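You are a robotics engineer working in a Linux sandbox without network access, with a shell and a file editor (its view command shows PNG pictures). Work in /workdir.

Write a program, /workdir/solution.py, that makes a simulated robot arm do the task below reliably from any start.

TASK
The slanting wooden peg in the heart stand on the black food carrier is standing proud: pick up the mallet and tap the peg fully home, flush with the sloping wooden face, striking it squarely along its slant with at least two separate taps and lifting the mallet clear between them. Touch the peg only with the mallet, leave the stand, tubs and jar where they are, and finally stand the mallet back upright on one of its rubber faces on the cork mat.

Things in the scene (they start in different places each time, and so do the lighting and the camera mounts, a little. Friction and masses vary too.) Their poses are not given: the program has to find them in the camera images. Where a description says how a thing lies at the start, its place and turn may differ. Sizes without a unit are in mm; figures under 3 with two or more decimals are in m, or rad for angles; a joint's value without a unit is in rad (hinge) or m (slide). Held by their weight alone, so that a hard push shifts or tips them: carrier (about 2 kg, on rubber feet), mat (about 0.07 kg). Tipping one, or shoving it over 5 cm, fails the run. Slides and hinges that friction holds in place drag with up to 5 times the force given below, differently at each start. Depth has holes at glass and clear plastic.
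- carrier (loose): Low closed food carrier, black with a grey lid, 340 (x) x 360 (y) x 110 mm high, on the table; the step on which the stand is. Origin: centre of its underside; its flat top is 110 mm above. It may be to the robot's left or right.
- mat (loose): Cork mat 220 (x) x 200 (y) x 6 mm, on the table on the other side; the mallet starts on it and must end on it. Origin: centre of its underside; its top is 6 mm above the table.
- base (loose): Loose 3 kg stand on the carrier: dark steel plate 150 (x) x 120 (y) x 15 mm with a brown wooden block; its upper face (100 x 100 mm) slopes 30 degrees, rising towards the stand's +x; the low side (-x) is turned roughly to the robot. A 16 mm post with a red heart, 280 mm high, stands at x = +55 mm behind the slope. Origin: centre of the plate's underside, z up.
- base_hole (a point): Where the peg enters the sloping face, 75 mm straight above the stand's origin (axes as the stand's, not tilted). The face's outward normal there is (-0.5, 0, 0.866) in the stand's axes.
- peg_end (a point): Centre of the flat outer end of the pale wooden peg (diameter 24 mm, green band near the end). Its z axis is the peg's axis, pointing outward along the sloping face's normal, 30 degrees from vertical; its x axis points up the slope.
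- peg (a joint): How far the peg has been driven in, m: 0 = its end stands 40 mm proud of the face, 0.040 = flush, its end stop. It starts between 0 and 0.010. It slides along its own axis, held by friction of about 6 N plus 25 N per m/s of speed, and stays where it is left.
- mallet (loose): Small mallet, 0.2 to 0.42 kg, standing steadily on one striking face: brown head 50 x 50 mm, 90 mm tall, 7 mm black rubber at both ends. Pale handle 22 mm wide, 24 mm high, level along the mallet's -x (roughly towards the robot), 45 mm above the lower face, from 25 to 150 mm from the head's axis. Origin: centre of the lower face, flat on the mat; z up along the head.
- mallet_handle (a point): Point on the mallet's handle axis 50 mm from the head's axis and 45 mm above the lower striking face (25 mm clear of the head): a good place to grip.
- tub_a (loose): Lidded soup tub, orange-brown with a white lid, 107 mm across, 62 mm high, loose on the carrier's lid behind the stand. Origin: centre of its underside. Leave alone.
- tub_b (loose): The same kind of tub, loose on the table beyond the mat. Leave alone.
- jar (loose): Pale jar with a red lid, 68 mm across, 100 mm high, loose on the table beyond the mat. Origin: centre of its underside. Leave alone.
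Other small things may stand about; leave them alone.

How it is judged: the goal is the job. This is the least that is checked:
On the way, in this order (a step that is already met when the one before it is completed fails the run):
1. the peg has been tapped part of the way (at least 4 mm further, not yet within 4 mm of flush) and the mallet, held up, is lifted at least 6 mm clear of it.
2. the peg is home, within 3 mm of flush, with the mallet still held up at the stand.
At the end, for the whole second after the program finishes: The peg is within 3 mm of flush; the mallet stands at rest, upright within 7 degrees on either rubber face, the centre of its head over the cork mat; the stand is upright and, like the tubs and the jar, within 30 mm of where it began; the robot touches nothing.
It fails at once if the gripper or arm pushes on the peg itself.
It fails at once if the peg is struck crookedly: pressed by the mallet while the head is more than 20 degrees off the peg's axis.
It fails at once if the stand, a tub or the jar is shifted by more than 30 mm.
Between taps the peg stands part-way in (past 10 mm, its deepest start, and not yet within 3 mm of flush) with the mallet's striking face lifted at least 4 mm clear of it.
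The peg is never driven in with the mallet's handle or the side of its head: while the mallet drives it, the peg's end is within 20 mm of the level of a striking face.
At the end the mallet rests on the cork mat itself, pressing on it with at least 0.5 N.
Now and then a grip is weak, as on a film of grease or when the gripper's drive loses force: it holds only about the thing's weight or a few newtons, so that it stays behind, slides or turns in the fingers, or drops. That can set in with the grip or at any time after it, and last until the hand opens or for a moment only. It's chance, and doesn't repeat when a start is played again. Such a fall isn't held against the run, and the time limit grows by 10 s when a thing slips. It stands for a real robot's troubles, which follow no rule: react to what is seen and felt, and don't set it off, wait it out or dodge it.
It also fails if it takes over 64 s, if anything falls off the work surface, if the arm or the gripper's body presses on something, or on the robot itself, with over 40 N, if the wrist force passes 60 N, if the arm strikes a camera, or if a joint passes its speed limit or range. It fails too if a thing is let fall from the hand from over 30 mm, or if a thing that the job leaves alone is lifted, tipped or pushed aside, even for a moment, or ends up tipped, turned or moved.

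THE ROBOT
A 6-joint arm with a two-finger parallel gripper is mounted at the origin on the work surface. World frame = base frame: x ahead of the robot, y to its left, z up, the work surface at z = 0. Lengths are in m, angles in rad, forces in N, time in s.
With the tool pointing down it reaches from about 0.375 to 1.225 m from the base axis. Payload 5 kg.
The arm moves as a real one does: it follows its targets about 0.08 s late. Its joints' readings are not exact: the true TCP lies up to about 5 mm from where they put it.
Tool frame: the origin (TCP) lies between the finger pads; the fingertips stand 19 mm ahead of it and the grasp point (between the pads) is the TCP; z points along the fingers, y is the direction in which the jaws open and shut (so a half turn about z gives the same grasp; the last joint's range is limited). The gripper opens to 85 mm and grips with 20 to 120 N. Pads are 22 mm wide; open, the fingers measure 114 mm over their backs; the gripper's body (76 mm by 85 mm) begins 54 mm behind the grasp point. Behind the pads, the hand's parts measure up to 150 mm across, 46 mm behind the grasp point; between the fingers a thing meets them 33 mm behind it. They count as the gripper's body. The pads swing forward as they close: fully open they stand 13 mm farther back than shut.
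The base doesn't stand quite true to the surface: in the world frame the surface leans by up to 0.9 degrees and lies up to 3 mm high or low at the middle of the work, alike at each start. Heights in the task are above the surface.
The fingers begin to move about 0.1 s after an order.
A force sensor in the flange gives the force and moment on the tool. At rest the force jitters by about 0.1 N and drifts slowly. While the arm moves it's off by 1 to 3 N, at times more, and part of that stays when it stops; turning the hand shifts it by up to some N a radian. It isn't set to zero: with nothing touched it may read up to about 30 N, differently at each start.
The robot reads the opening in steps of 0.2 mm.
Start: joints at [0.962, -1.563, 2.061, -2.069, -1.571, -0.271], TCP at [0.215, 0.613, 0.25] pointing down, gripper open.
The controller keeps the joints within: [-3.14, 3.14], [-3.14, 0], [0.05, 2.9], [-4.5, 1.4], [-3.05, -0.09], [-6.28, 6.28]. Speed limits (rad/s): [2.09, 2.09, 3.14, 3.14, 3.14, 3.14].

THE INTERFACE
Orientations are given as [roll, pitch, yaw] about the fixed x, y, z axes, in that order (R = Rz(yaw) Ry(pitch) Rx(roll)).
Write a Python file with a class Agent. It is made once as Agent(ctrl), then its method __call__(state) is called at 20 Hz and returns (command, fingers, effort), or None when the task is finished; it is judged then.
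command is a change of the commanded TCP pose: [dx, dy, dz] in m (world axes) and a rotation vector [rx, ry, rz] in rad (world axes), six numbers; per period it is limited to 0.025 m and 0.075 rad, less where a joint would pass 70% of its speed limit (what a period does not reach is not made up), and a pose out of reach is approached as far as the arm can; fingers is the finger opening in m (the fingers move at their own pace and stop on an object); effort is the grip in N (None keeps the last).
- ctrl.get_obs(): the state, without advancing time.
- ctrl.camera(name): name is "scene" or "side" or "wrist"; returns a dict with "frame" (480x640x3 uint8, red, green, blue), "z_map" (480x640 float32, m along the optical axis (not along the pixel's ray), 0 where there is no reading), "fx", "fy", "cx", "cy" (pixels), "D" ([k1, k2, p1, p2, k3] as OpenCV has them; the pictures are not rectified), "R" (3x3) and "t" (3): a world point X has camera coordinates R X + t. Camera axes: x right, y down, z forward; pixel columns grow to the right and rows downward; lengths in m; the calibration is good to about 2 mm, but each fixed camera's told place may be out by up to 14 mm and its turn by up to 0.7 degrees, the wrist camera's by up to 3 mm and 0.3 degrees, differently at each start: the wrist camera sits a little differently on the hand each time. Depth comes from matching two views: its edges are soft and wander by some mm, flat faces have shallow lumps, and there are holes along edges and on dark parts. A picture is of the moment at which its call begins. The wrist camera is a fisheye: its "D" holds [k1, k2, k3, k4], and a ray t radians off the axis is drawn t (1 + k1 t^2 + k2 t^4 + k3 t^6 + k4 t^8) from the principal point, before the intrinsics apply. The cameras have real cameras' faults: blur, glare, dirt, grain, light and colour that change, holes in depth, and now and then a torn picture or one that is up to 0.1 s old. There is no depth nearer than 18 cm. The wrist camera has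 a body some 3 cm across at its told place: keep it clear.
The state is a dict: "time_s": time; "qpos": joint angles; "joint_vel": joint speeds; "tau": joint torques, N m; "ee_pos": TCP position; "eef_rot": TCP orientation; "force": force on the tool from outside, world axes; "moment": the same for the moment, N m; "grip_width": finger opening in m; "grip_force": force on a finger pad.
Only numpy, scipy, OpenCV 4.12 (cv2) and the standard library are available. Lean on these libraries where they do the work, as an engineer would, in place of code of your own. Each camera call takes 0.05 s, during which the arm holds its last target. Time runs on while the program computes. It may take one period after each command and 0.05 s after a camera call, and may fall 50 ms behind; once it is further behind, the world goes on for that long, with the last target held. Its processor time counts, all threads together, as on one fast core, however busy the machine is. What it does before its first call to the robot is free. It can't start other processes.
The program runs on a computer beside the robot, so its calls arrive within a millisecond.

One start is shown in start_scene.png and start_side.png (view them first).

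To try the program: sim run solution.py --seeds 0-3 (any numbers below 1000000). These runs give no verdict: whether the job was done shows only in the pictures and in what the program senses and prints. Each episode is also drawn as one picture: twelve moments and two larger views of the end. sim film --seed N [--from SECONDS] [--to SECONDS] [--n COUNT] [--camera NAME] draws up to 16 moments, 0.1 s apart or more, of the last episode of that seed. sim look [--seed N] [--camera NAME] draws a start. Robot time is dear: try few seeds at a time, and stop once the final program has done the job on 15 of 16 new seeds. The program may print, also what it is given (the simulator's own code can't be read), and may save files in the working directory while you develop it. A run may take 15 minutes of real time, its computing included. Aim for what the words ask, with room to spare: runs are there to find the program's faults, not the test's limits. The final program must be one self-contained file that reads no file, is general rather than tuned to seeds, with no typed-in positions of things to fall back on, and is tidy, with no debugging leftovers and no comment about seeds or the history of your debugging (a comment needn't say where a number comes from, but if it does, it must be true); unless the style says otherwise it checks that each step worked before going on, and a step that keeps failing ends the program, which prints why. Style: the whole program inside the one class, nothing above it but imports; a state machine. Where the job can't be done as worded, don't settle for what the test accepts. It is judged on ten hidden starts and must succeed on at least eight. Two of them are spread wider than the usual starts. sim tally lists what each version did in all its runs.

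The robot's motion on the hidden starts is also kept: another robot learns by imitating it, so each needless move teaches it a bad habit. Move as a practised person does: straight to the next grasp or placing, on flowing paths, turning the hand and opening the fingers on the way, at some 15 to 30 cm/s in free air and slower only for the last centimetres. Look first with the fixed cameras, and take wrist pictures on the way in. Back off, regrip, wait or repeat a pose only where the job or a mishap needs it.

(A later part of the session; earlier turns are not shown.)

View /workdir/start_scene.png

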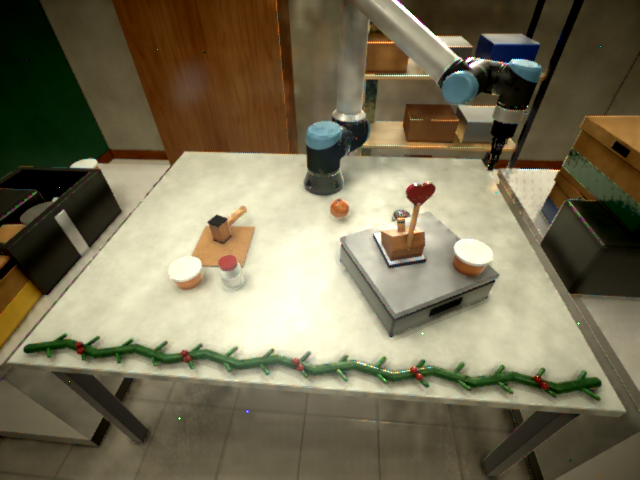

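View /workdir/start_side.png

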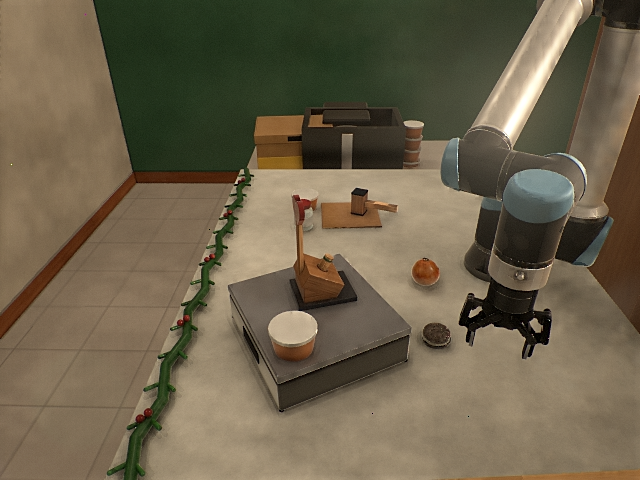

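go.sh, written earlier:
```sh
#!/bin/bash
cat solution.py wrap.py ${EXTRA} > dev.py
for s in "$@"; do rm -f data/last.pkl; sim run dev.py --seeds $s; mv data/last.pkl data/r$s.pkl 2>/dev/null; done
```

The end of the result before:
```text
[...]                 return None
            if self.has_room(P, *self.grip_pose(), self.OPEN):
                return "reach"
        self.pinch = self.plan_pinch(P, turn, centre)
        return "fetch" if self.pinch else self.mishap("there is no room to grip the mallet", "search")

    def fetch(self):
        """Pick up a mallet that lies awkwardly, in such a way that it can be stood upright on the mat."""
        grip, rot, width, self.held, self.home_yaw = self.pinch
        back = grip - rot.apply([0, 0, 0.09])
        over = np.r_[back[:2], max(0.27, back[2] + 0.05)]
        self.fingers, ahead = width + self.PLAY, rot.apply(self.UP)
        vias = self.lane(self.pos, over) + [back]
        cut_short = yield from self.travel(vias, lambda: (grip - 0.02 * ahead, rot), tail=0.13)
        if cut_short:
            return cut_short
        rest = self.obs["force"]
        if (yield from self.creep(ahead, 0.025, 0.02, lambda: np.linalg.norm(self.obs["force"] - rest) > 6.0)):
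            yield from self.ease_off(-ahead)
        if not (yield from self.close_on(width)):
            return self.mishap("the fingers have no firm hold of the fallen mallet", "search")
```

```bash
cd /workdir && wc -l solution.py && sed -n 1,345p solution.py
```

```bash
cd /workdir && sed -n 345,1000p solution.py; cat go.sh wrap.py
```

```text
954 solution.py
import itertools

import cv2
import numpy as np
from scipy import ndimage
from scipy.optimize import least_squares
from scipy.spatial import cKDTree
from scipy.spatial.transform import Rotation


class Agent:
    """Taps the slanting peg home with the mallet and stands the mallet back on the mat.

    Each state is a generator: it yields one TCP target per period and returns the next state's name.

        survey > reach > grasp > carry > tap (repeated) > bring_back > set_down > withdraw

    After a mishap: inspect (look at the stand again), search (find a lost mallet) and fetch (pick up
    one that has fallen over). A mallet that has turned in the fingers is set down and gripped anew.

    Upright things have poses [x, y, z, yaw], with the origin in the middle of their underside.
    """

    ENTRIES = dict(survey=4, reach=6, grasp=6, carry=8, inspect=3, tap=18, bring_back=8,
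                   set_down=7, withdraw=7, search=6, fetch=3)

    DT = 0.05
    UP = np.array([0.0, 0.0, 1.0])
    SPEED, ACCEL, TURN_RATE = 0.28, 0.7, 0.75
    JOINT_SPEED = 0.6 * np.array([2.09, 2.09, 3.14, 3.14, 3.14, 3.14])
    # The arm's Denavit-Hartenberg table up to the wrist, a UR10e's: d, a, twist in quarter turns.
    LINKS = [(0.1807, 0, 1), (0, -0.6127, 0), (0, -0.57155, 0), (0.17415, 0, 1), (0.11985, 0, -1), (0, 0, 0)]
    TCP_LENGTH = 0.27                # wrist to TCP
    CRUISE = 0.30                    # TCP height that carries the mallet over the carrier's load

    SLOPE = np.radians(30)
    LID, MAT, HOLE, POST = 0.11, 0.006, 0.075, 0.055
    HEAD = np.array([0.025, 0.025, 0.045])       # half sizes
    HANDLE = np.array([0.0625, 0.011, 0.012])    # half sizes
    HANDLE_AT = np.array([-0.0875, 0.0, 0.0])    # from the head's centre

    GRIP_AT, EFFORT = 0.048, 120.0   # the grip's distance from the head's axis, and its force
    OPEN, PLAY = 0.056, 0.02         # opening for the handle; spare opening where there is little room
    OFF_MIDDLE = 0.03                # the head stands this far past the mat's middle, the handle on the near side
    BITE, LIFT = 0.0105, 0.016       # most the peg is driven by a tap; clearance between taps

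    def __init__(self, ctrl):
        self.ctrl = ctrl
        self.state, self.action, self.trouble = "survey", None, "no reason noted"
        self.entries = dict.fromkeys(self.ENTRIES, 0)
        self.obs = self.pos = self.rot = None
        self.fingers = self.OPEN
        self.rays, self.mount, self.last_picture = {}, None, -1.0
        self.table = self.carrier = self.stand = self.mallet = self.mat = self.home_yaw = None
        self.sightings = []          # wrist camera fixes taken on the present move
        self.hold = self.planned_hold = None     # the head's place in the hand: as last seen; as the moves assume
        self.held = self.pinch = self.width = self.checked_width = None
        self.slips, self.rough_hold = 0, False
        self.proud, self.drag = 0.04, None       # the peg's height above the face, and the force that moves it
        self.peg_home = self.peg_seen = False    # felt to be home; seen to be flush
        self.skin, self.skin_normal, self.on_head = self.mallet_surface()

    def __call__(self, state):
        self.obs = state
        if self.pos is None:
            self.pos, self.rot = self.measured()
        while self.state:
            if self.action is None:
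                self.entries[self.state] += 1
                if self.entries[self.state] > self.ENTRIES[self.state]:
                    print(f"Giving up: '{self.state}' keeps failing ({self.trouble}).")
                    return None
                self.action = getattr(self, self.state)()
            try:
                return self.step_towards(*next(self.action)), self.fingers, self.EFFORT
            except StopIteration as end:
                self.state, self.action = end.value, None
        return None

    def mishap(self, why, next_state):
        self.trouble = why
        print(f"{self.obs['time_s']:.1f} s, {self.state}: {why}; next: {next_state}.")
        return next_state

    # ------------------------------------------------------------------ states

    def survey(self):
        """Find the stand and the mallet roughly, with the fixed cameras."""
        for name in ("scene", "side"):
            P, solid = self.cloud(name, self.ctrl.camera(name), levelled=True)
            if self.stand is None:
                self.stand = self.find_stand(P, solid)
                self.carrier = max(self.blobs(P[np.abs(P[:, 2] - self.LID) < 0.006]), key=len, default=None)
            if self.mallet is None:
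                self.mallet = self.find_upright(P)
            if self.stand is not None and self.mallet is not None:
                break
        else:
            yield from self.pause(2)
            return self.mishap("the stand or the mallet is not in sight", "survey")
        pic = self.ctrl.camera("wrist")
        self.cloud("wrist", pic)
        self.mount = pic["R"] @ self.rot.as_matrix(), pic["R"] @ self.pos + pic["t"]
        self.mat, self.home_yaw = self.mallet[:3].copy(), self.mallet[3]
        self.sightings = []
        return "reach"

    def reach(self):
        """Go to the handle, fixing the mallet's pose with the wrist camera on the way down."""
        self.fingers = self.OPEN
        grip, rot = self.grip_pose()
        vias = [grip + 0.06 * self.UP]
        if self.apart(self.pos, grip) > 0.06:
            over = grip + rot.apply([-0.02, 0, 0])
            over[2] = max(0.25, grip[2] + 0.13)
            vias = self.lane(self.pos, over) + vias

        def watch():
            height = self.obs["ee_pos"][2] - self.mallet[2]
            if height < 0.14 and not self.sightings:
                return self.mishap("the wrist camera does not find the mallet", "search")
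            if height > 0.16 and len(self.sightings) < 2 and self.apart(self.obs["ee_pos"], grip) < 0.11 and self.due():
                self.sight_mallet(self.wrist_picture())

        return (yield from self.travel(vias, self.grip_pose, watch, tail=0.09)) or "grasp"

    def grasp(self):
        if not (yield from self.close_on(2 * self.HANDLE[1])):
            return self.mishap("the fingers have no firm hold of the handle", "search")
        self.set_hold(np.array([0.0, self.GRIP_AT, 0.0, 0.0, 0.0]))
        self.slips, self.rough_hold, self.sightings = 0, False, []
        return "bring_back" if self.peg_home else "carry"

    def carry(self):
        """Bring the mallet square in front of the peg, fixing the stand's pose on the way."""
        def goal():
            return self.strike_pose(self.proud + self.LIFT)

        start, over = self.pos, self.strike_pose(0.115)[0]
        rise = self.climb(start, over)
        checks = [lambda: self.obs["ee_pos"][2] > start[2] + 0.025] if rise else []
        checks.append(lambda: np.linalg.norm(self.pos - goal()[0]) < 0.065)

        def watch():
            look = len(self.sightings) < 2 and self.stand_in_view() and self.due()
            check = checks and checks[0]() and checks.pop(0)
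            if self.dropped():
                return self.mishap("the mallet is gone from the fingers", "search")
            if look or check or self.grip_stirred():
                pic = self.wrist_picture()
                if not self.hold_is_good(pic):
                    return self.mishap("the mallet has turned in the fingers", "bring_back")
                if look and self.sight_stand(pic):
                    self.stand, self.proud = self.stand_fix()
            if not self.sightings and np.linalg.norm(self.pos - over) < 0.04:
                return self.mishap("the wrist camera has not seen the peg", "inspect")

        vias = rise + self.lane(rise[-1] if rise else start, over)
        cut_short = yield from self.travel(vias, goal, watch, head=0.07 if rise else 0.0, tail=0.03)
        if cut_short:
            return cut_short
        pic = self.wrist_picture()
        if not self.hold_is_good(pic):
            return self.mishap("the mallet has turned in the fingers", "bring_back")
        self.follow_stand(pic)
        return "tap"

    def inspect(self):
        """Move aside so that the mallet's head does not hide the peg, and look."""
        rot = self.hand(self.stand[3])
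        spots = [np.r_[self.stand[:2], self.CRUISE + 0.01] + rot.apply([-0.13, y, 0]) for y in (-0.2, 0.2)]
        spots.sort(key=lambda p: -np.hypot(p[0], p[1]))
        yield from self.travel([], lambda: (spots[(self.entries["inspect"] - 1) % 2], rot))
        self.sightings = []
        if not self.sight_stand(self.wrist_picture()):
            return self.mishap("the peg is still not seen", "inspect")
        self.stand, self.proud = self.stand_fix()
        return "carry"

    def tap(self):
        """One tap along the peg's axis and a lift clear of it. The last tap goes on until it feels the stop."""
        taps_left = max(1, int(np.ceil(self.proud / self.BITE)))
        aim = self.proud * (taps_left - 1) / taps_left - (0.0015 if taps_left > 1 else 0.0)
        axis, rest = self.peg_axis(), self.obs["force"]
        hard = 40.0 if self.drag is None else min(42.0, self.drag + 5.0)
        gaps, forces = [], []

        def note():
            gaps.append(self.face_gap())
            forces.append((self.obs["force"] - rest) @ axis)

        def must_stop():
            note()
            early = forces[-1] > 5.0 and gaps[-1] > self.proud + 0.005
            return early or forces[-1] > hard + (6.0 if gaps[-1] > 0.004 else 0.0) or self.dropped()

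        stopped = yield from self.swing(*self.strike_pose(aim), 0.35, must_stop)
        if taps_left == 1 and not stopped:
            stopped = yield from self.creep(-axis, 0.014, 0.006, must_stop)
        if stopped:
            aim = gaps[-1]
            yield from self.ease_off(axis)
        if taps_left == 1 and aim < 0.003 and max(forces) > 5.0 and not self.dropped():
            self.proud, self.peg_home, self.peg_seen = 0.0, True, False
            return "bring_back"

        yield from self.swing(*self.strike_pose(min(aim, self.proud) + self.LIFT + 0.002), 0.3, note)
        if self.dropped():
            return self.mishap("the mallet is gone from the fingers", "search")
        pic, slips = self.wrist_picture(), self.slips
        if not self.hold_is_good(pic):
            return self.mishap("the mallet has turned in the fingers", "bring_back")
        if max(forces) < 5.0:
            return self.mishap("the tap met too little resistance", "bring_back")
        if self.slips > slips:       # the peg is somewhere between where it was and where this tap aimed
            self.proud = (self.proud + min(gaps)) / 2
            yield from self.swing(*self.strike_pose(self.proud + self.LIFT + 0.003), 0.25)
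        else:
            self.proud = min(gaps) + self.follow_stand(pic)
            self.drag = self.drag + 3.0 if stopped and self.drag else max(forces)
        return "tap"

    def bring_back(self):
        """Carry the mallet to just above the mat; on leaving the stand, see that the peg is flush."""
        self.sightings = []
        vias, start = [], self.pos
        if self.apart(start, self.stand) < 0.14 and start[2] < self.CRUISE:
            vias = [start + self.peg_axis() * (self.CRUISE - start[2]) / self.peg_axis()[2]]
        if self.hold is None and self.pinch is None:
            yield from self.travel([], lambda: (vias[0] if vias else self.pos, self.rot))
            vias, start = [], self.pos
            if not self.dropped():
                fine, rough = self.find_head(self.wrist_picture())
                self.set_hold(rough if fine is None else fine)
                self.rough_hold = fine is None

        def goal():
            return self.standing_pose(0.015 if self.rough_hold else 0.003)

        end = goal()[0]
        if self.apart(start, end) > 0.12:
            vias = vias or self.climb(start, end)
            down = self.climb(end, start)[::-1]
            vias += self.lane(vias[-1] if vias else start, down[0]) + down[1:]
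        else:
            vias = [np.r_[p[:2], max(start[2], end[2] + 0.06)] for p in (start, end)]
        checks = [lambda: np.linalg.norm(self.pos - end) < 0.08]

        def watch():
            if self.dropped():
                return self.mishap("the mallet is gone from the fingers", "search")
            if self.rough_hold:
                return None
            look = self.peg_home and not self.peg_seen and self.stand_in_view() and self.due()
            check = checks and checks[0]() and checks.pop(0)
            if look or check or self.grip_stirred():
                pic = self.wrist_picture()
                good = self.hold_is_good(pic)
                if self.hold is None:
                    return self.mishap("the mallet has swung in the fingers", "bring_back")
                if look and self.sight_stand(pic):
                    self.peg_seen = self.sightings[-1][4] < 0.0028
                    if not self.peg_seen and len(self.sightings) > 1:
                        (self.stand, self.proud), self.peg_home = self.stand_fix(), False
                        return self.mishap("the peg still stands proud", "carry" if good else "bring_back")

        cut_short = yield from self.travel(vias, goal, watch, head=0.05, tail=0.08, blocked="set_down")
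        return cut_short or "set_down"

    def set_down(self):
        """Lower the mallet until the mat takes its weight, and let go."""
        rest = self.obs["force"][2]
        depth = np.clip(self.pos[2] - self.standing_pose(-0.006)[0][2], 0.0, 0.05)
        if (yield from self.creep(-self.UP, 0.012, depth, lambda: self.obs["force"][2] - rest > 3.0)):
            yield from self.ease_off(self.UP)
        self.fingers = max(self.OPEN, self.width + self.PLAY)
        for _ in range(20):
            if self.obs["grip_width"] > self.width + 0.013:
                return "withdraw"
            yield self.pos, self.rot
        return self.mishap("the fingers do not open", "set_down")

    def withdraw(self):
        """Draw the hand clear and see that the mallet stands on the mat."""
        self.hold = self.held = self.pinch = None
        self.mallet = self.home()
        grip, rot = self.grip_pose()
        back = self.pos - self.rot.apply([0, 0, 0.06])
        yield from self.travel([back], lambda: (grip + rot.apply([-0.02, 0, -0.13]), rot), head=0.05)
        self.sightings = []
        if not any(self.sight_mallet(self.wrist_picture()) for _ in range(2)):
            return self.mishap("the mallet is not seen standing on the mat", "search")
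        return None if self.peg_home and self.mallet_on_mat() else "reach"

    def search(self):
        """Look for the mallet, however it lies, and choose how to pick it up."""
        self.hold = self.held = self.pinch = None
        self.fingers = 0.085
        yield from self.pause(3)
        self.pos, self.rot = self.measured()
        for spot, rot in self.lookouts():
            back = self.pos - self.rot.apply([0, 0, np.clip(self.CRUISE - self.pos[2], 0.0, 0.06)])
            far = self.apart(back, spot) > 0.12
            vias = [back] + (self.climb(back, spot) + self.lane(np.r_[back[:2], spot[2]], spot)[:-1] if far else [])
            yield from self.travel(vias, lambda: (spot, rot), head=0.7 * np.linalg.norm(back - self.pos))
            pic = self.wrist_picture()
            P, _ = self.cloud("wrist", pic, levelled=True)
            if self.apart(spot, self.mat) < 0.2:
                self.find_mat(P)
            found = self.find_fallen(P, -pic["t"] @ pic["R"])
            if found:
                break
        else:
            return self.mishap("the mallet is nowhere to be seen", "search")

        turn, centre = found
        P = P[(self.mallet_gap(turn.inv().apply(P - centre)) > 0.008) & (P[:, 2] > -0.02)]
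        P[:, 2] += self.floor(P)
        centre[2] += self.floor(centre)
        axes = turn.as_matrix()
        if abs(axes[2, 2]) > np.cos(np.radians(6)):
            self.mallet = np.r_[centre - self.HEAD[2] * self.UP, np.arctan2(axes[1, 0], axes[0, 0])]
            self.sightings = [self.mallet]
            if self.peg_home and self.mallet_on_mat():
                return None
            if self.has_room(P, *self.grip_pose(), self.OPEN):
                return "reach"
        self.pinch = self.plan_pinch(P, turn, centre)
        return "fetch" if self.pinch else self.mishap("there is no room to grip the mallet", "search")

    def fetch(self):
        """Pick up a mallet that lies awkwardly, in such a way that it can be stood upright on the mat."""
        grip, rot, width, self.held, self.home_yaw = self.pinch
        back = grip - rot.apply([0, 0, 0.09])
        over = np.r_[back[:2], max(0.27, back[2] + 0.05)]
        self.fingers, ahead = width + self.PLAY, rot.apply(self.UP)
        vias = self.lane(self.pos, over) + [back]
        cut_short = yield from self.travel(vias, lambda: (grip - 0.02 * ahead, rot), tail=0.13)
        if cut_short:
            return cut_short
        rest = self.obs["force"]
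        if (yield from self.creep(ahead, 0.025, 0.02, lambda: np.linalg.norm(self.obs["force"] - rest) > 6.0)):
            yield from self.ease_off(-ahead)
        if not (yield from self.close_on(width)):
            return self.mishap("the fingers have no firm hold of the fallen mallet", "search")
```

```text
            return self.mishap("the fingers have no firm hold of the fallen mallet", "search")
        outward = np.clip(0.36 / np.hypot(*grip[:2]), 1.0, 1.4)      # away from the robot's shoulder
        top = np.r_[grip[:2] * outward, max(self.CRUISE, grip[2] + 0.15)]
        self.rough_hold = True
        return (yield from self.travel([grip + 0.03 * self.UP], lambda: (top, rot), blocked="bring_back")) or "bring_back"

    # ------------------------------------------------------------------ poses

    @staticmethod
    def hand(yaw, tilt=0.0):
        """The tool pointing down, its camera side towards `yaw`, its fingers swung that way by `tilt`."""
        return Rotation.from_euler("ZYX", [yaw, -tilt, np.pi])

    @staticmethod
    def apart(a, b):
        return np.hypot(a[0] - b[0], a[1] - b[1])

    def measured(self):
        return np.array(self.obs["ee_pos"]), Rotation.from_euler("xyz", self.obs["eef_rot"])

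    def grip_pose(self):
        rot = self.hand(self.mallet[3])
        return self.mallet[:3] + rot.apply([-self.GRIP_AT, 0, -self.HEAD[2]]), rot

    def tool_pose(self, face, turn):
        """The TCP pose that puts the held mallet's lower face at `face`, the mallet's axes being `turn`."""
        held_turn, held_centre = self.held
        rot = turn * held_turn.inv()
        return face + turn.apply(self.HEAD[2] * self.UP) - rot.apply(held_centre), rot

    def slope_axes(self):
        return Rotation.from_euler("ZY", [self.stand[3], -self.SLOPE])

    def peg_axis(self):
        return self.slope_axes().apply(self.UP)

    def post(self):
        return self.stand[:2] + self.POST * np.array([np.cos(self.stand[3]), np.sin(self.stand[3])])

    def strike_pose(self, gap):
        """Mallet square to the slope, `gap` above it; the peg meets it a little towards the grip."""
        face = self.stand[:3] + self.HOLE * self.UP + self.slope_axes().apply([0.003, 0, gap])
        return self.tool_pose(face, self.slope_axes())

    def face_gap(self):
        return (self.obs["ee_pos"] - self.strike_pose(0.0)[0]) @ self.peg_axis()

    def standing_pose(self, gap):
        return self.tool_pose(self.home()[:3] + gap * self.UP, Rotation.from_euler("z", self.home_yaw))

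    def home(self):
        """The mallet's pose when it stands in the middle of the mat, turned as it was at the start."""
        return np.r_[self.mat + self.hand(self.home_yaw).apply([self.OFF_MIDDLE, 0, 0]), self.home_yaw]

    def mallet_on_mat(self):
        return self.apart(self.mallet, self.mat) < 0.07 and abs(self.mallet[2] - self.mat[2]) < 0.006

    def lookouts(self):
        """Hand poses to look for a lost mallet from: where it was lost, then along the way it was carried."""
        front = self.stand[:3] + self.hand(self.stand[3]).apply([-0.13, 0, 0])
        here = front if self.apart(self.pos, self.stand) < 0.16 else self.pos
        yaw = self.stand[3] if here is front else np.arctan2(*self.rot.apply([1, 0, 0])[1::-1])
        low = self.apart(here, self.mat) < 0.15 and self.pos[2] < 0.22
        middle = self.lane(front, self.mat)[0]
        views = [(here, 0.24 if low else 0.33, yaw, 0.0), (here, 0.38, yaw, -0.7),
                 (middle, 0.36, np.arctan2(middle[1], middle[0]), -0.5),
                 (self.mat, 0.33, self.home_yaw, -0.2), (front, 0.36, self.stand[3], -0.3)]
        return [(np.r_[p[:2], z], self.hand(a, tilt)) for p, z, a, tilt in views]

    def has_room(self, P, pos, rot, opening):
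        """Whether the arm can put the open hand at a pose, clear of the points P and of the heart."""
        wrist = pos - rot.apply(self.TCP_LENGTH * self.UP)
        ahead = np.sqrt(max(0.0, wrist[:2] @ wrist[:2] - self.LINKS[3][0] ** 2)) - self.LINKS[4][0]
        if ahead < 0.07 or np.hypot(ahead, wrist[2] - self.LINKS[0][0]) < 0.18 or np.hypot(*pos[:2]) < 0.22:
            return False             # the arm would have to fold up on itself
        heart = [np.r_[self.post(), z] + self.hand(self.stand[3]).apply([0, y, 0])
                 for z in np.arange(0.2, 0.4, 0.01) for y in ((-0.04, 0, 0.04) if z > 0.32 else (0,))]
        x, y, z = np.abs(Q := rot.inv().apply(np.vstack([P, heart]) - pos)).T
        behind = -Q[:, 2]
        fingers = (x < 0.015) & (y > opening / 2 - 0.012) & (y < opening / 2 + 0.018) & (behind > -0.02) & (behind < 0.1)
        links = (x < 0.024) & (y < 0.078) & (behind > 0.028) & (behind < 0.15)
        body = (np.hypot(x, y) < np.where(behind > 0.13, 0.075, 0.05)) & (behind > 0.05) & (behind < 0.35)
        camera = np.linalg.norm(Q + self.mount[1] @ self.mount[0], axis=1) < 0.035
        inside = fingers | links | body | camera
        return inside[:len(P)].sum() < 3 and not inside[len(P):].any()

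    def pinches(self):
        """Grips for a fallen mallet, in its own axes: (tool's turn, TCP, width gripped, handicap)."""
        for side, lean, outward in itertools.product((0, 90, 180, 270), (0, 20, -20, 35, -35, 45, -45), (0.019, 0.028, 0.036)):
            at = Rotation.from_euler("z", side, degrees=True).apply([outward * np.sin(np.radians(lean)), 0, 0.037])
            yield Rotation.from_euler("ZYX", [side, lean, 180], degrees=True), at, 2 * self.HEAD[0], 50 * outward
        for side, lean in itertools.product((0, 180), (0, -35, -45)):
            tool = Rotation.from_euler("YZX", [lean, side, 180], degrees=True)
            yield tool, np.array([-0.06, 0, 0.006]), 2 * self.HANDLE[1], 1.2

    def plan_pinch(self, P, turn, centre):
        """Choose a grip that suits both the way the mallet lies and standing it up on the mat.

        Returns the TCP's pose, the width gripped, the mallet's pose in the hand and its yaw on the mat; or None.
        """
        best, least = None, np.inf
        for flip, (tool, at, width, handicap) in itertools.product((0, np.pi), self.pinches()):
            lying = turn * Rotation.from_euler("x", flip)
            pos, rot = centre + lying.apply(at), lying * tool
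            slant = max(np.arccos(np.clip(-r.apply(self.UP)[2], -1, 1)) for r in (rot, tool))
            if slant > np.radians(58) or not self.has_room(P, pos, rot, width + self.PLAY):
                continue
            for yaw in np.arctan2(self.mat[1], self.mat[0]) + np.array([0.0, -0.8, 0.8]):
                upright = Rotation.from_euler("z", yaw)
                swing = (rot * self.rot.inv()).magnitude() + (upright * tool * rot.inv()).magnitude()
                cost = 2 * slant + 0.3 * swing + handicap
                placed = self.mat + upright.apply(at + [self.OFF_MIDDLE, 0, self.HEAD[2]])
                if cost < least and self.has_room(P, placed, upright * tool, width + self.PLAY):
                    best, least = (pos, rot, width, (tool.inv(), -tool.inv().apply(at)), yaw), cost
        return best

    # ------------------------------------------------------------------ motion

    def step_towards(self, pos, rot):
        """The command towards a pose, kept so small that the controller carries it out in full."""
        step = np.r_[pos - self.pos, (rot * self.rot.inv()).as_rotvec()]
        rates = np.linalg.lstsq(self.jacobian(), step / self.DT, rcond=None)[0]
        step /= max(1.0, np.linalg.norm(step[:3]) / 0.02, np.linalg.norm(step[3:]) / 0.07,
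                    np.max(np.abs(rates) / self.JOINT_SPEED))
        self.pos, self.rot = self.pos + step[:3], Rotation.from_rotvec(step[3:]) * self.rot
        return step

    def jacobian(self):
        origin, axes, columns = np.zeros(3), Rotation.from_euler("z", np.pi), []
        for q, (d, a, twist) in zip(self.obs["qpos"], self.LINKS):
            z = axes.apply(self.UP)
            columns.append(np.r_[np.cross(z, self.obs["ee_pos"] - origin), z])
            origin = origin + axes.apply([a * np.cos(q), a * np.sin(q), d])
            axes = axes * Rotation.from_euler("ZX", [q, twist * np.pi / 2])
        return np.array(columns).T

    def climb(self, low, towards):
        """Way points from `low` up to cruising height, slanting towards a point as far as the carrier allows."""
        if low[2] > self.CRUISE - 0.05:
            return []
        way = self.apart(low, towards)
        room = np.hypot(*(self.carrier[:, :2] - low[:2]).T).min() - 0.10
        run = np.clip(min(room, 0.3 * way), 0.0, 0.2)
        return [np.r_[low[:2], min(low[2] + 0.11, self.CRUISE - 0.01)],
                np.r_[low[:2] + (towards[:2] - low[:2]) * run / max(way, 1e-6), self.CRUISE]]

    def lane(self, a, b):
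        """Way points from a to b, bowed no more than is needed to keep off the heart and the robot's base."""
        u = np.linspace(0, 1, 30)[:, None]
        side = np.array([a[1] - b[1], b[0] - a[0], 0.0]) / max(self.apart(a, b), 1e-6)

        def cost(bow):
            path = (a + (b - a) * u + side * bow * 4 * u * (1 - u))[:, :2]
            short = 0.0
            for centre, wanted in ((self.post(), 0.19), (np.zeros(2), 0.385)):
                d = np.linalg.norm(path - centre, axis=1)
                short += max(0.0, min(wanted, d[0], d[-1]) - d.min())
            return abs(bow) + 10 * short

        bow = min(np.linspace(-0.2, 0.2, 41), key=cost)
        return [a + (b - a) * k + side * bow * 4.4 * k * (1 - k) for k in (0.25, 0.75)] + [b]

    def travel(self, vias, goal, watch=None, head=0.0, tail=0.0, blocked="search"):
        """Flow through the way points to goal(), which may be corrected on the way.

        The hand turns between the first `head` and the last `tail` metres. Returns None on arrival. If
        watch() names a state, the arm brakes and that is returned; if it bumps into something, `blocked`.
        """
        end, end_rot = goal()
        pts = np.array([self.pos, *vias, end])
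        for _ in range(4):           # round the corners
            d = np.diff(pts, axis=0)
            cut = d * np.minimum(0.25, 0.06 / np.maximum(np.linalg.norm(d, axis=1, keepdims=True), 1e-9))
            pts = np.vstack([pts[:1], np.stack([pts[:-1] + cut, pts[1:] - cut], 1).reshape(-1, 3), pts[-1:]])
        marks = np.r_[0, np.cumsum(np.linalg.norm(np.diff(pts, axis=0), axis=1) + 1e-5)]
        length, start_rot = marks[-1], self.rot
        head, tail = np.array([head, tail]) * min(1.0, 0.7 * length / max(head + tail, 1e-6))
        turn = (end_rot * start_rot.inv()).as_rotvec()
        turning_speed = (length - head - tail) * self.TURN_RATE / max(np.linalg.norm(turn), 1e-6)

        def pose(at):
            u = np.clip((at - head) / (length - head - tail), 0, 1)
            u = u * u * (3 - 2 * u)
            return (np.array([np.interp(at, marks, c) for c in pts.T]) + shift[:3] * u,
                    Rotation.from_rotvec(shift[3:] * u) * Rotation.from_rotvec(turn * u) * start_rot)

        done, speed, shift, verdict, usual = 0.0, 0.0, np.zeros(6), None, self.obs["force"]
        while True:
            if np.linalg.norm(self.obs["force"] - usual) > 22.0 and done > 0.02:
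                yield from self.swing(*pose(max(0.0, done - 0.2 * speed - 0.004)), 0.1)
                yield from self.pause(4)
                return self.mishap("the hand has bumped into something", blocked)
            usual = 0.85 * usual + 0.15 * self.obs["force"]
            verdict = verdict or (watch and watch())
            if verdict:
                speed -= 2.5 * self.ACCEL * self.DT
                if speed <= 0:
                    return verdict
            else:
                most = np.sqrt(turning_speed ** 2 + self.ACCEL * max(0.0, head - done)) if done < length - tail else np.inf
                speed = min(self.SPEED, most, speed + self.ACCEL * self.DT,
                            np.sqrt(0.8 * self.ACCEL * (length - done)) + 0.005)
                new, new_rot = goal()
                error = np.r_[new - end, (new_rot * end_rot.inv()).as_rotvec()] - shift
                shift += error * min(0.35, 0.004 / max(np.linalg.norm(error[:3]), 1e-9),
                                     0.04 / max(np.linalg.norm(error[3:]), 1e-9))
            done = min(length, done + speed * self.DT)
            yield pose(done)
            new, new_rot = goal() if not verdict else pose(done)
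            if done >= length and np.linalg.norm(new - self.pos) < 0.0005 and (new_rot * self.rot.inv()).magnitude() < 0.006:
                return verdict or None

    def swing(self, end, end_rot, time, stop=None):
        """A short, straight stroke. Returns True if stop() ended it early."""
        start, start_rot, steps = self.pos, self.rot, round(time / self.DT)
        turn = (end_rot * start_rot.inv()).as_rotvec()
        for i in range(1, steps + 1):
            u = (1 - np.cos(np.pi * i / steps)) / 2
            yield start + (end - start) * u, Rotation.from_rotvec(turn * u) * start_rot
            if stop and stop():
                return True
        return False

    def creep(self, direction, speed, distance, stop):
        """Feel forward by up to `distance`. Returns True if stop() ended it early."""
        for _ in range(round(distance / speed / self.DT)):
            yield self.pos + direction * speed * self.DT, self.rot
            if stop():
                return True
        return False

    def ease_off(self, direction):
        """On meeting something, take back the part of the move that the arm has not yet made."""
        yield self.pos + direction * max(0.0, (self.obs["ee_pos"] - self.pos) @ direction + 0.0003), self.rot

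    def pause(self, periods):
        for _ in range(periods):
            yield self.pos, self.rot

    # ------------------------------------------------------------------ the grip

    def close_on(self, width):
        """Close the fingers. Returns whether they press firmly on something of that width."""
        self.fingers, self.width = 0.0, width
        for _ in range(18):
            yield self.pos, self.rot
            if self.obs["grip_force"] > 0.6 * self.EFFORT:
                yield self.pos, self.rot
                self.checked_width = self.obs["grip_width"]
                return abs(self.checked_width - width) < 0.006
        return False

    def dropped(self):
        return self.obs["grip_width"] < 0.7 * self.width

    def grip_stirred(self):
        """The opening changes a little when the handle moves between the pads."""
        return abs(self.obs["grip_width"] - self.checked_width) > 0.00015 and self.due()

    def set_hold(self, hold):
        """`hold` is the head's place in the hand: [droop, distance along the handle, sag, yaw, side shift]."""
        turn = Rotation.from_euler("ZY", [hold[3], -hold[0]])
        self.hold = self.planned_hold = hold
        self.held = turn * Rotation.from_euler("x", np.pi), turn.apply([hold[1], 0, hold[2]]) + [0, hold[4], 0]

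    def hold_is_good(self, pic):
        """Follow the head in a wrist picture. Returns whether the mallet is still held fit for tapping."""
        self.checked_width = self.obs["grip_width"]
        attempts = (lambda: self.track_head(pic, self.hold, span=3), lambda: self.track_head(pic, self.hold),
                    lambda: self.find_head(pic)[0], lambda: self.track_head(self.wrist_picture(), self.hold))
< truncated lines 271-380 >
...es(len(low), bool)
            for band in (0.015, 0.008, 0.005, 0.004, 0.003, 0.003):
                self.table = np.linalg.lstsq(A[on], low[on, 2], rcond=None)[0]
                on = np.abs(low[:, 2] - A @ self.table) < band
            P[:, 2] -= self.floor(P)
        return P, solid

    def floor(self, P):
        return P[..., :2] @ self.table[:2] + self.table[2]

    @staticmethod
    def around(P, centre, radius, low, high):
        P = P[(P[:, 2] > low) & (P[:, 2] < high)]
        return P[np.hypot(*(P[:, :2] - centre[:2]).T) < radius]

    @staticmethod
    def blobs(P):
        """Split points into the groups that hang together, seen from above."""
        if not len(P):
            return []
        i, j = ((P[:, :2] - P[:, :2].min(0)) / 0.008).astype(int).T
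        grid = np.zeros((i.max() + 1, j.max() + 1), np.uint8)
        grid[i, j] = 1
        labels = cv2.connectedComponents(cv2.dilate(grid, np.ones((2, 2), np.uint8)))[1][i, j]
        return [P[labels == k] for k in np.flatnonzero(np.bincount(labels) >= 15)]

    @staticmethod
    def local(P, pose):
        c, s = np.cos(pose[3]), np.sin(pose[3])
        return (P - pose[:3]) @ np.array([[c, -s, 0], [s, c, 0], [0, 0, 1]])

    # ------------------------------------------------------------------ finding the stand

    def on_slope(self, Q):
        """Distance up the slope and height above it, of points in the stand's axes."""
        c, s = np.cos(self.SLOPE), np.sin(self.SLOPE)
        return c * Q[:, 0] + s * (Q[:, 2] - self.HOLE), c * (Q[:, 2] - self.HOLE) - s * Q[:, 0]

    def stand_gap(self, P, pose):
        """Signed distance to the stand's block, plate and post, and to the lid under them."""
        Q = self.local(P, pose)
        (x, y, z), (along, out) = Q.T, self.on_slope(Q)
        block = np.maximum.reduce([np.abs(x - 0.005) - 0.048, np.abs(y) - 0.05, out, along - 0.05])
        plate = np.maximum.reduce([np.abs(x) - 0.075, np.abs(y) - 0.06, z - 0.015])
        return np.minimum.reduce([block, plate, np.hypot(x - self.POST, y) - 0.008, z])

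    def fit_stand(self, P, pose, scale):
        """The pose that best fits the points near the model, and the share of them that it explains."""
        P = P[self.stand_gap(P, pose) < 5 * scale]
        if len(P) < 50:
            return pose, 0.0
        P = P[::len(P) // 500 + 1]
        fit = least_squares(lambda p: self.stand_gap(P, p), pose, loss="cauchy", f_scale=scale,
                            x_scale=[1, 1, 1, 15], max_nfev=8)
        return fit.x, np.mean(np.abs(fit.fun) < 1.5 * scale)

    def find_stand(self, P, solid):
        """The heart gives the post's place; the block beside it gives the turn."""
        best, best_share = None, 0.7
        for blob in self.blobs(P[(P[:, 2] > 0.30) & (P[:, 2] < 0.42)]):
            post = np.median(blob, axis=0)
            near = self.around(P[solid], post, 0.125, 0.135, 0.30)
            if np.ptp(blob[:, :2], axis=0).max() > 0.15 or len(near) < 100:
                continue
            poses = [np.r_[post[0] - self.POST * np.cos(a), post[1] - self.POST * np.sin(a), self.LID, a]
                     for a in np.arctan2(post[1], post[0]) + np.arange(-1.4, 1.41, 0.1)]
            pose = min(poses, key=lambda p: np.minimum(np.abs(self.stand_gap(near, p)), 0.012).sum())
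            pose, share = self.fit_stand(near, pose, 0.004)
            if share > best_share:
                best, best_share = np.r_[pose[:2], self.LID, pose[3]], share
        return best

    def stand_in_view(self):
        """From nearer by, the held mallet hides the peg."""
        return self.obs["ee_pos"][2] > 0.25 and 0.19 < self.apart(self.obs["ee_pos"], self.stand) < 0.33

    def sight_stand(self, pic):
        """Note the stand's pose and how proud the peg stands, if a wrist picture shows both."""
        P, solid = self.cloud("wrist", pic)
        near = self.around(P[solid], self.stand, 0.11, 0.09, 0.30)
        pose, _ = self.fit_stand(near, self.stand, 0.008)
        pose, share = self.fit_stand(near, pose, 0.0015)
        Q = self.local(self.around(P, pose, 0.08, 0.14, 0.26), pose)
        along, out = self.on_slope(Q)
        face = (np.abs(out) < 0.003) & (np.abs(along) < 0.05) & (np.abs(Q[:, 1]) < 0.05)
        peg = out[(np.hypot(along, Q[:, 1]) < 0.009) & (out > -0.005) & (out < 0.046)]
        if share < 0.75 or face.sum() < 180 or len(peg) < 5:
            return False
        self.sightings.append(np.r_[pose, np.percentile(peg, 65)])
        return True

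    def follow_stand(self, pic):
        """The stand gives a little under each tap: follow the strip of its face that shows past the head.

        Returns how far the face has receded along the peg's axis.
        """
        P, solid = self.cloud("wrist", pic)
        Q = self.local(self.around(P[solid], self.stand, 0.08, 0.15, 0.23), self.stand)
        along, out = self.on_slope(Q)
        out = out[(np.abs(out) < 0.007) & (np.abs(along) < 0.048) & (np.abs(Q[:, 1]) < 0.045)]
        receded = -np.median(out) if len(out) > 60 else 0.0
        self.stand = self.stand - np.r_[receded * self.peg_axis(), 0.0]
        return receded

    def stand_fix(self):
        fixes = np.array(self.sightings)
        return fixes[:, :4].mean(0), fixes[:, 4].max()

    # ------------------------------------------------------------------ finding the mallet and the mat

    def mallet_gap(self, Q):
        """Signed distance to the mallet, of points in its axes, taken from the head's centre."""
        d = np.array([np.abs(Q) - self.HEAD, np.abs(Q - self.HANDLE_AT) - self.HANDLE])
        return (np.linalg.norm(np.maximum(d, 0), axis=-1) + np.minimum(d.max(-1), 0)).min(0)

    def mallet_surface(self):
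        """Points spread over the mallet, their outward normals, and which of them are on the head."""
        rows = []
        for centre, half, is_head in ((np.zeros(3), self.HEAD, 1), (self.HANDLE_AT, self.HANDLE, 0)):
            counts = np.ceil(half / 0.007).astype(int)
            for axis, sign in itertools.product(range(3), (-1, 1)):
                ticks = [np.linspace(-h, h, 2 * n + 1)[1::2] for h, n in zip(half, counts)]
                ticks[axis] = [sign * half[axis]]
                rows += [np.r_[centre + p, sign * np.eye(3)[axis], is_head] for p in itertools.product(*ticks)]
        rows = np.array(rows)
        rows = rows[self.mallet_gap(rows[:, :3] + 0.002 * rows[:, 3:6]) > 0.001]
        return rows[:, :3], rows[:, 3:6], rows[:, 6] > 0

    def find_upright(self, P):
        """A small top at the head's height, with a narrow bar at the handle's height running from it."""
        best, best_cover = None, 12
        for blob in self.blobs(P[(P[:, 2] > 0.08) & (P[:, 2] < 0.125)]):
            if np.ptp(blob[:, :2], axis=0).max() > 0.11:
                continue
            head = np.median(blob[blob[:, 2] >= np.percentile(blob[:, 2], 40)], axis=0)
            near = self.around(P, head, 0.16, 0.04, 0.072)
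            for yaw in np.arctan2(head[1], head[0]) + np.arange(-1.9, 1.9, 0.06):
                pose = np.r_[head[:2], self.MAT, yaw]
                x, y, _ = self.local(near, pose).T
                on = (np.abs(y) < 0.014) & (x < -0.04)
                beside = (np.abs(np.abs(y) - 0.04) < 0.012) & (x < -0.06)
                cover = len(set(x[on] // 0.005)) - len(set(x[beside] // 0.005)) + 2 * on.sum() / (len(near) + 1)
                if cover > best_cover:
                    best, best_cover = pose, cover
        return best

    def centre_upright(self, P, pose):
        """Centre the pose on the tops of the head and the handle. None unless both lie as they should."""
        for _ in range(3):
            Q = self.local(self.around(P, pose, 0.17, pose[2] + 0.04, pose[2] + 0.11), pose)
            x, y, z = Q.T
            head = Q[(np.abs(x) < 0.04) & (np.abs(y) < 0.04) & (np.abs(z - 0.09) < 0.005)]
            handle = Q[(x < -0.035) & (np.abs(y) < 0.022) & (np.abs(z - 0.057) < 0.004)]
            if len(head) < 40 or len(handle) < 40:
                return None
            low, high = np.percentile(head[:, :2], [2, 98], axis=0)
            centre, bar = (low + high) / 2, handle[:, :2].mean(0)
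            slope = np.polyfit(np.r_[handle[:, 0], np.full(len(handle), centre[0])],
                               np.r_[handle[:, 1], np.full(len(handle), centre[1])], 1)[0]
            shift = [centre[0], bar[1] + slope * (centre[0] - bar[0]), np.median(handle[:, 2]) - 0.057]
            pose = pose + np.r_[Rotation.from_euler("z", pose[3]).apply(shift), np.arctan(slope)]
        return pose if np.all(np.abs(high - low - 0.047) < 0.009) else None

    def sight_mallet(self, pic):
        """Note the standing mallet's pose, and the mat's place, if a wrist picture shows them."""
        P, _ = self.cloud("wrist", pic, levelled=True)
        pose = None if self.sightings else self.find_upright(self.around(P, self.mallet, 0.22, 0.02, 0.13))
        pose = self.centre_upright(P, self.mallet - [0, 0, self.floor(self.mallet), 0] if pose is None else pose)
        if pose is None:
            return False
        pose[2] += self.floor(pose)
        self.sightings.append(pose)
        self.mallet = pose
        self.find_mat(P)
        return True

    def find_mat(self, P):
        """The middle of the patch that lies at the mat's height above the table."""
        near = self.around(P, self.mat, 0.28, -0.004, 0.010)
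        ticks = np.linspace(-0.28, 0.28, 57)
        counts, sums = (np.histogram2d(*(near[:, :2] - self.mat[:2]).T, bins=[ticks, ticks], weights=w)[0]
                        for w in (None, near[:, 2]))
        gap, nearest = ndimage.distance_transform_edt(counts == 0, return_indices=True)
        vote = np.where(gap < 5, np.sign(sums - counts * self.MAT / 2)[tuple(nearest)], -1.0)
        score = ndimage.gaussian_filter(vote, 6, mode="constant", cval=-1.0)
        if score.max() > 0.25:
            middle = self.mat[:2] + ticks[np.array(np.unravel_index(score.argmax(), score.shape))] + 0.005
            self.mat = np.r_[middle, self.floor(middle) + self.MAT]

    def find_fallen(self, P, eye):
        """The mallet's axes and its head's centre, in any attitude, from a levelled wrist cloud; or None."""
        P = self.around(P, eye, 0.5, 0.014, 0.30)
        stand = np.r_[self.stand[:2], self.LID, self.stand[3]]
        known = (np.abs(P[:, 2] - self.LID) < 0.005) | ((P[:, 2] > self.LID) & (self.stand_gap(P, stand) < 0.005))
        P = P[~known]
        if len(P) < 100:
            return None

        cell, corner = 0.006, P.min(0) - 0.02
        empty = np.ones(((P.max(0) + 0.02 - corner) / cell).astype(int) + 1, bool)
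        empty[tuple(((P - corner) / cell).astype(int).T)] = False
        field = np.minimum(ndimage.distance_transform_edt(empty) * cell, 0.018)
        seeds = P[np.unique((P // 0.015).astype(int), axis=0, return_index=True)[1]]
        guesses = []
        for angles in itertools.product(range(0, 360, 12), (-25, 0, 25, 55, 90), (0, 45, 90, 135)):
            turn = Rotation.from_euler("ZYX", angles, degrees=True)
            skin, upward = turn.apply(self.skin), turn.apply(self.skin_normal)[:, 2] > 0.5
            head, handle = (skin[upward & part] for part in (self.on_head, ~self.on_head))
            probes = np.vstack([part[np.linspace(0, len(part) - 1, 9).astype(int)] for part in (head, handle)])
            centres = seeds - head.mean(0)
            cells = ((centres[:, None] + probes - corner) / cell).astype(int).clip(0, np.array(field.shape) - 1)
            cost = field[cells[..., 0], cells[..., 1], cells[..., 2]].mean(1)
            guesses.append((cost.min(), turn, centres[cost.argmin()]))

        tree, best, best_score = cKDTree(P), None, 0.5
        for _, turn, centre in sorted(guesses, key=lambda g: g[0])[:14]:
            for scale in (0.005, 0.0015):
                near = P[self.mallet_gap(turn.inv().apply(P - centre)) < 4 * scale + 0.004]
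                Q = turn.inv().apply(near[::len(near) // 400 + 1] - centre) if len(near) > 30 else self.skin
                fit = least_squares(lambda p: self.mallet_gap(Rotation.from_rotvec(-p[3:]).apply(Q - p[:3])), np.zeros(6),
                                    loss="cauchy", f_scale=scale, x_scale=[0.005] * 3 + [0.08] * 3, max_nfev=12)
                turn, centre = turn * Rotation.from_rotvec(fit.x[3:]), centre + turn.apply(fit.x[:3])
            skin = turn.apply(self.skin) + centre
            sight = (eye - skin) / np.linalg.norm(eye - skin, axis=1, keepdims=True)
            shown = np.maximum((turn.apply(self.skin_normal) * sight).sum(1) - 0.2, 1e-9)
            seen = tree.query(skin)[0] < 0.005
            score = np.mean(np.abs(fit.fun) < 0.003) * np.prod([np.average(seen[part], weights=shown[part])
                                                                for part in (self.on_head, ~self.on_head)])
            if score > best_score:
                best, best_score = (turn, centre), score
        return best
#!/bin/bash
cat solution.py wrap.py ${EXTRA} > dev.py
for s in "$@"; do rm -f data/last.pkl; sim run dev.py --seeds $s; mv data/last.pkl data/r$s.pkl 2>/dev/null; done

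import pickle as _pk, time as _tm, os as _os
_Base = Agent
class Agent(_Base):
    def __init__(s, ctrl):
        s._f = open('data/last.pkl', 'wb')
        class C:
            def get_obs(_): return ctrl.get_obs()
            def camera(_, n):
                o = ctrl.get_obs(); p = ctrl.camera(n); (s._f.tell() < 5e7 and _pk.dump(('P', (n, s.state, o, p)), s._f)); return p
        _Base.__init__(s, C())
    def _t(s): return f"{s.obs['time_s']:.2f}"
    def sight_mallet(s, pic):
        r = _Base.sight_mallet(s, pic); print(s._t(), 'mallet', r, s.mallet.round(4).tolist(), 'mat', s.mat.round(4).tolist()); return r
    def sight_stand(s, pic):
        r = _Base.sight_stand(s, pic); print(s._t(), 'stand', r and s.sightings[-1].round(4).tolist()); return r
    def track_head(s, pic, h, span=12):
        r = _Base.track_head(s, pic, h, span)
        if r is not None and (abs(r[0]-h[0]) > .035 or abs(r[2]-h[2]+.048*(r[0]-h[0])) > .002 or abs(r[0])>.15): print(s._t(), 'hold', None if r is None else (r*[57.3,1e3,1e3,57.3,1e3]).round(1).tolist())
        return r
    def find_fallen(s, P, eye):
        r = _Base.find_fallen(s, P, eye); print(s._t(), 'fallen', r and (r[0].as_euler('ZYX', degrees=True).round(0), r[1].round(3))); return r
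    def __call__(s, st):
        t = _tm.process_time(); a = s.state
        try: r = _Base.__call__(s, st)
        except Exception:
            import traceback; print(traceback.format_exc()); r = None
        _pk.dump(('L', (s.state, st, s.pos, s.rot.as_matrix(), s.fingers, _tm.process_time() - t, s.stand)), s._f); s._f.flush()
        if r is None: print('END', s._t(), 'peg_home', s.peg_home, 'drag', s.drag and round(s.drag,1), {k: v for k, v in s.entries.items() if v})
        return r
```

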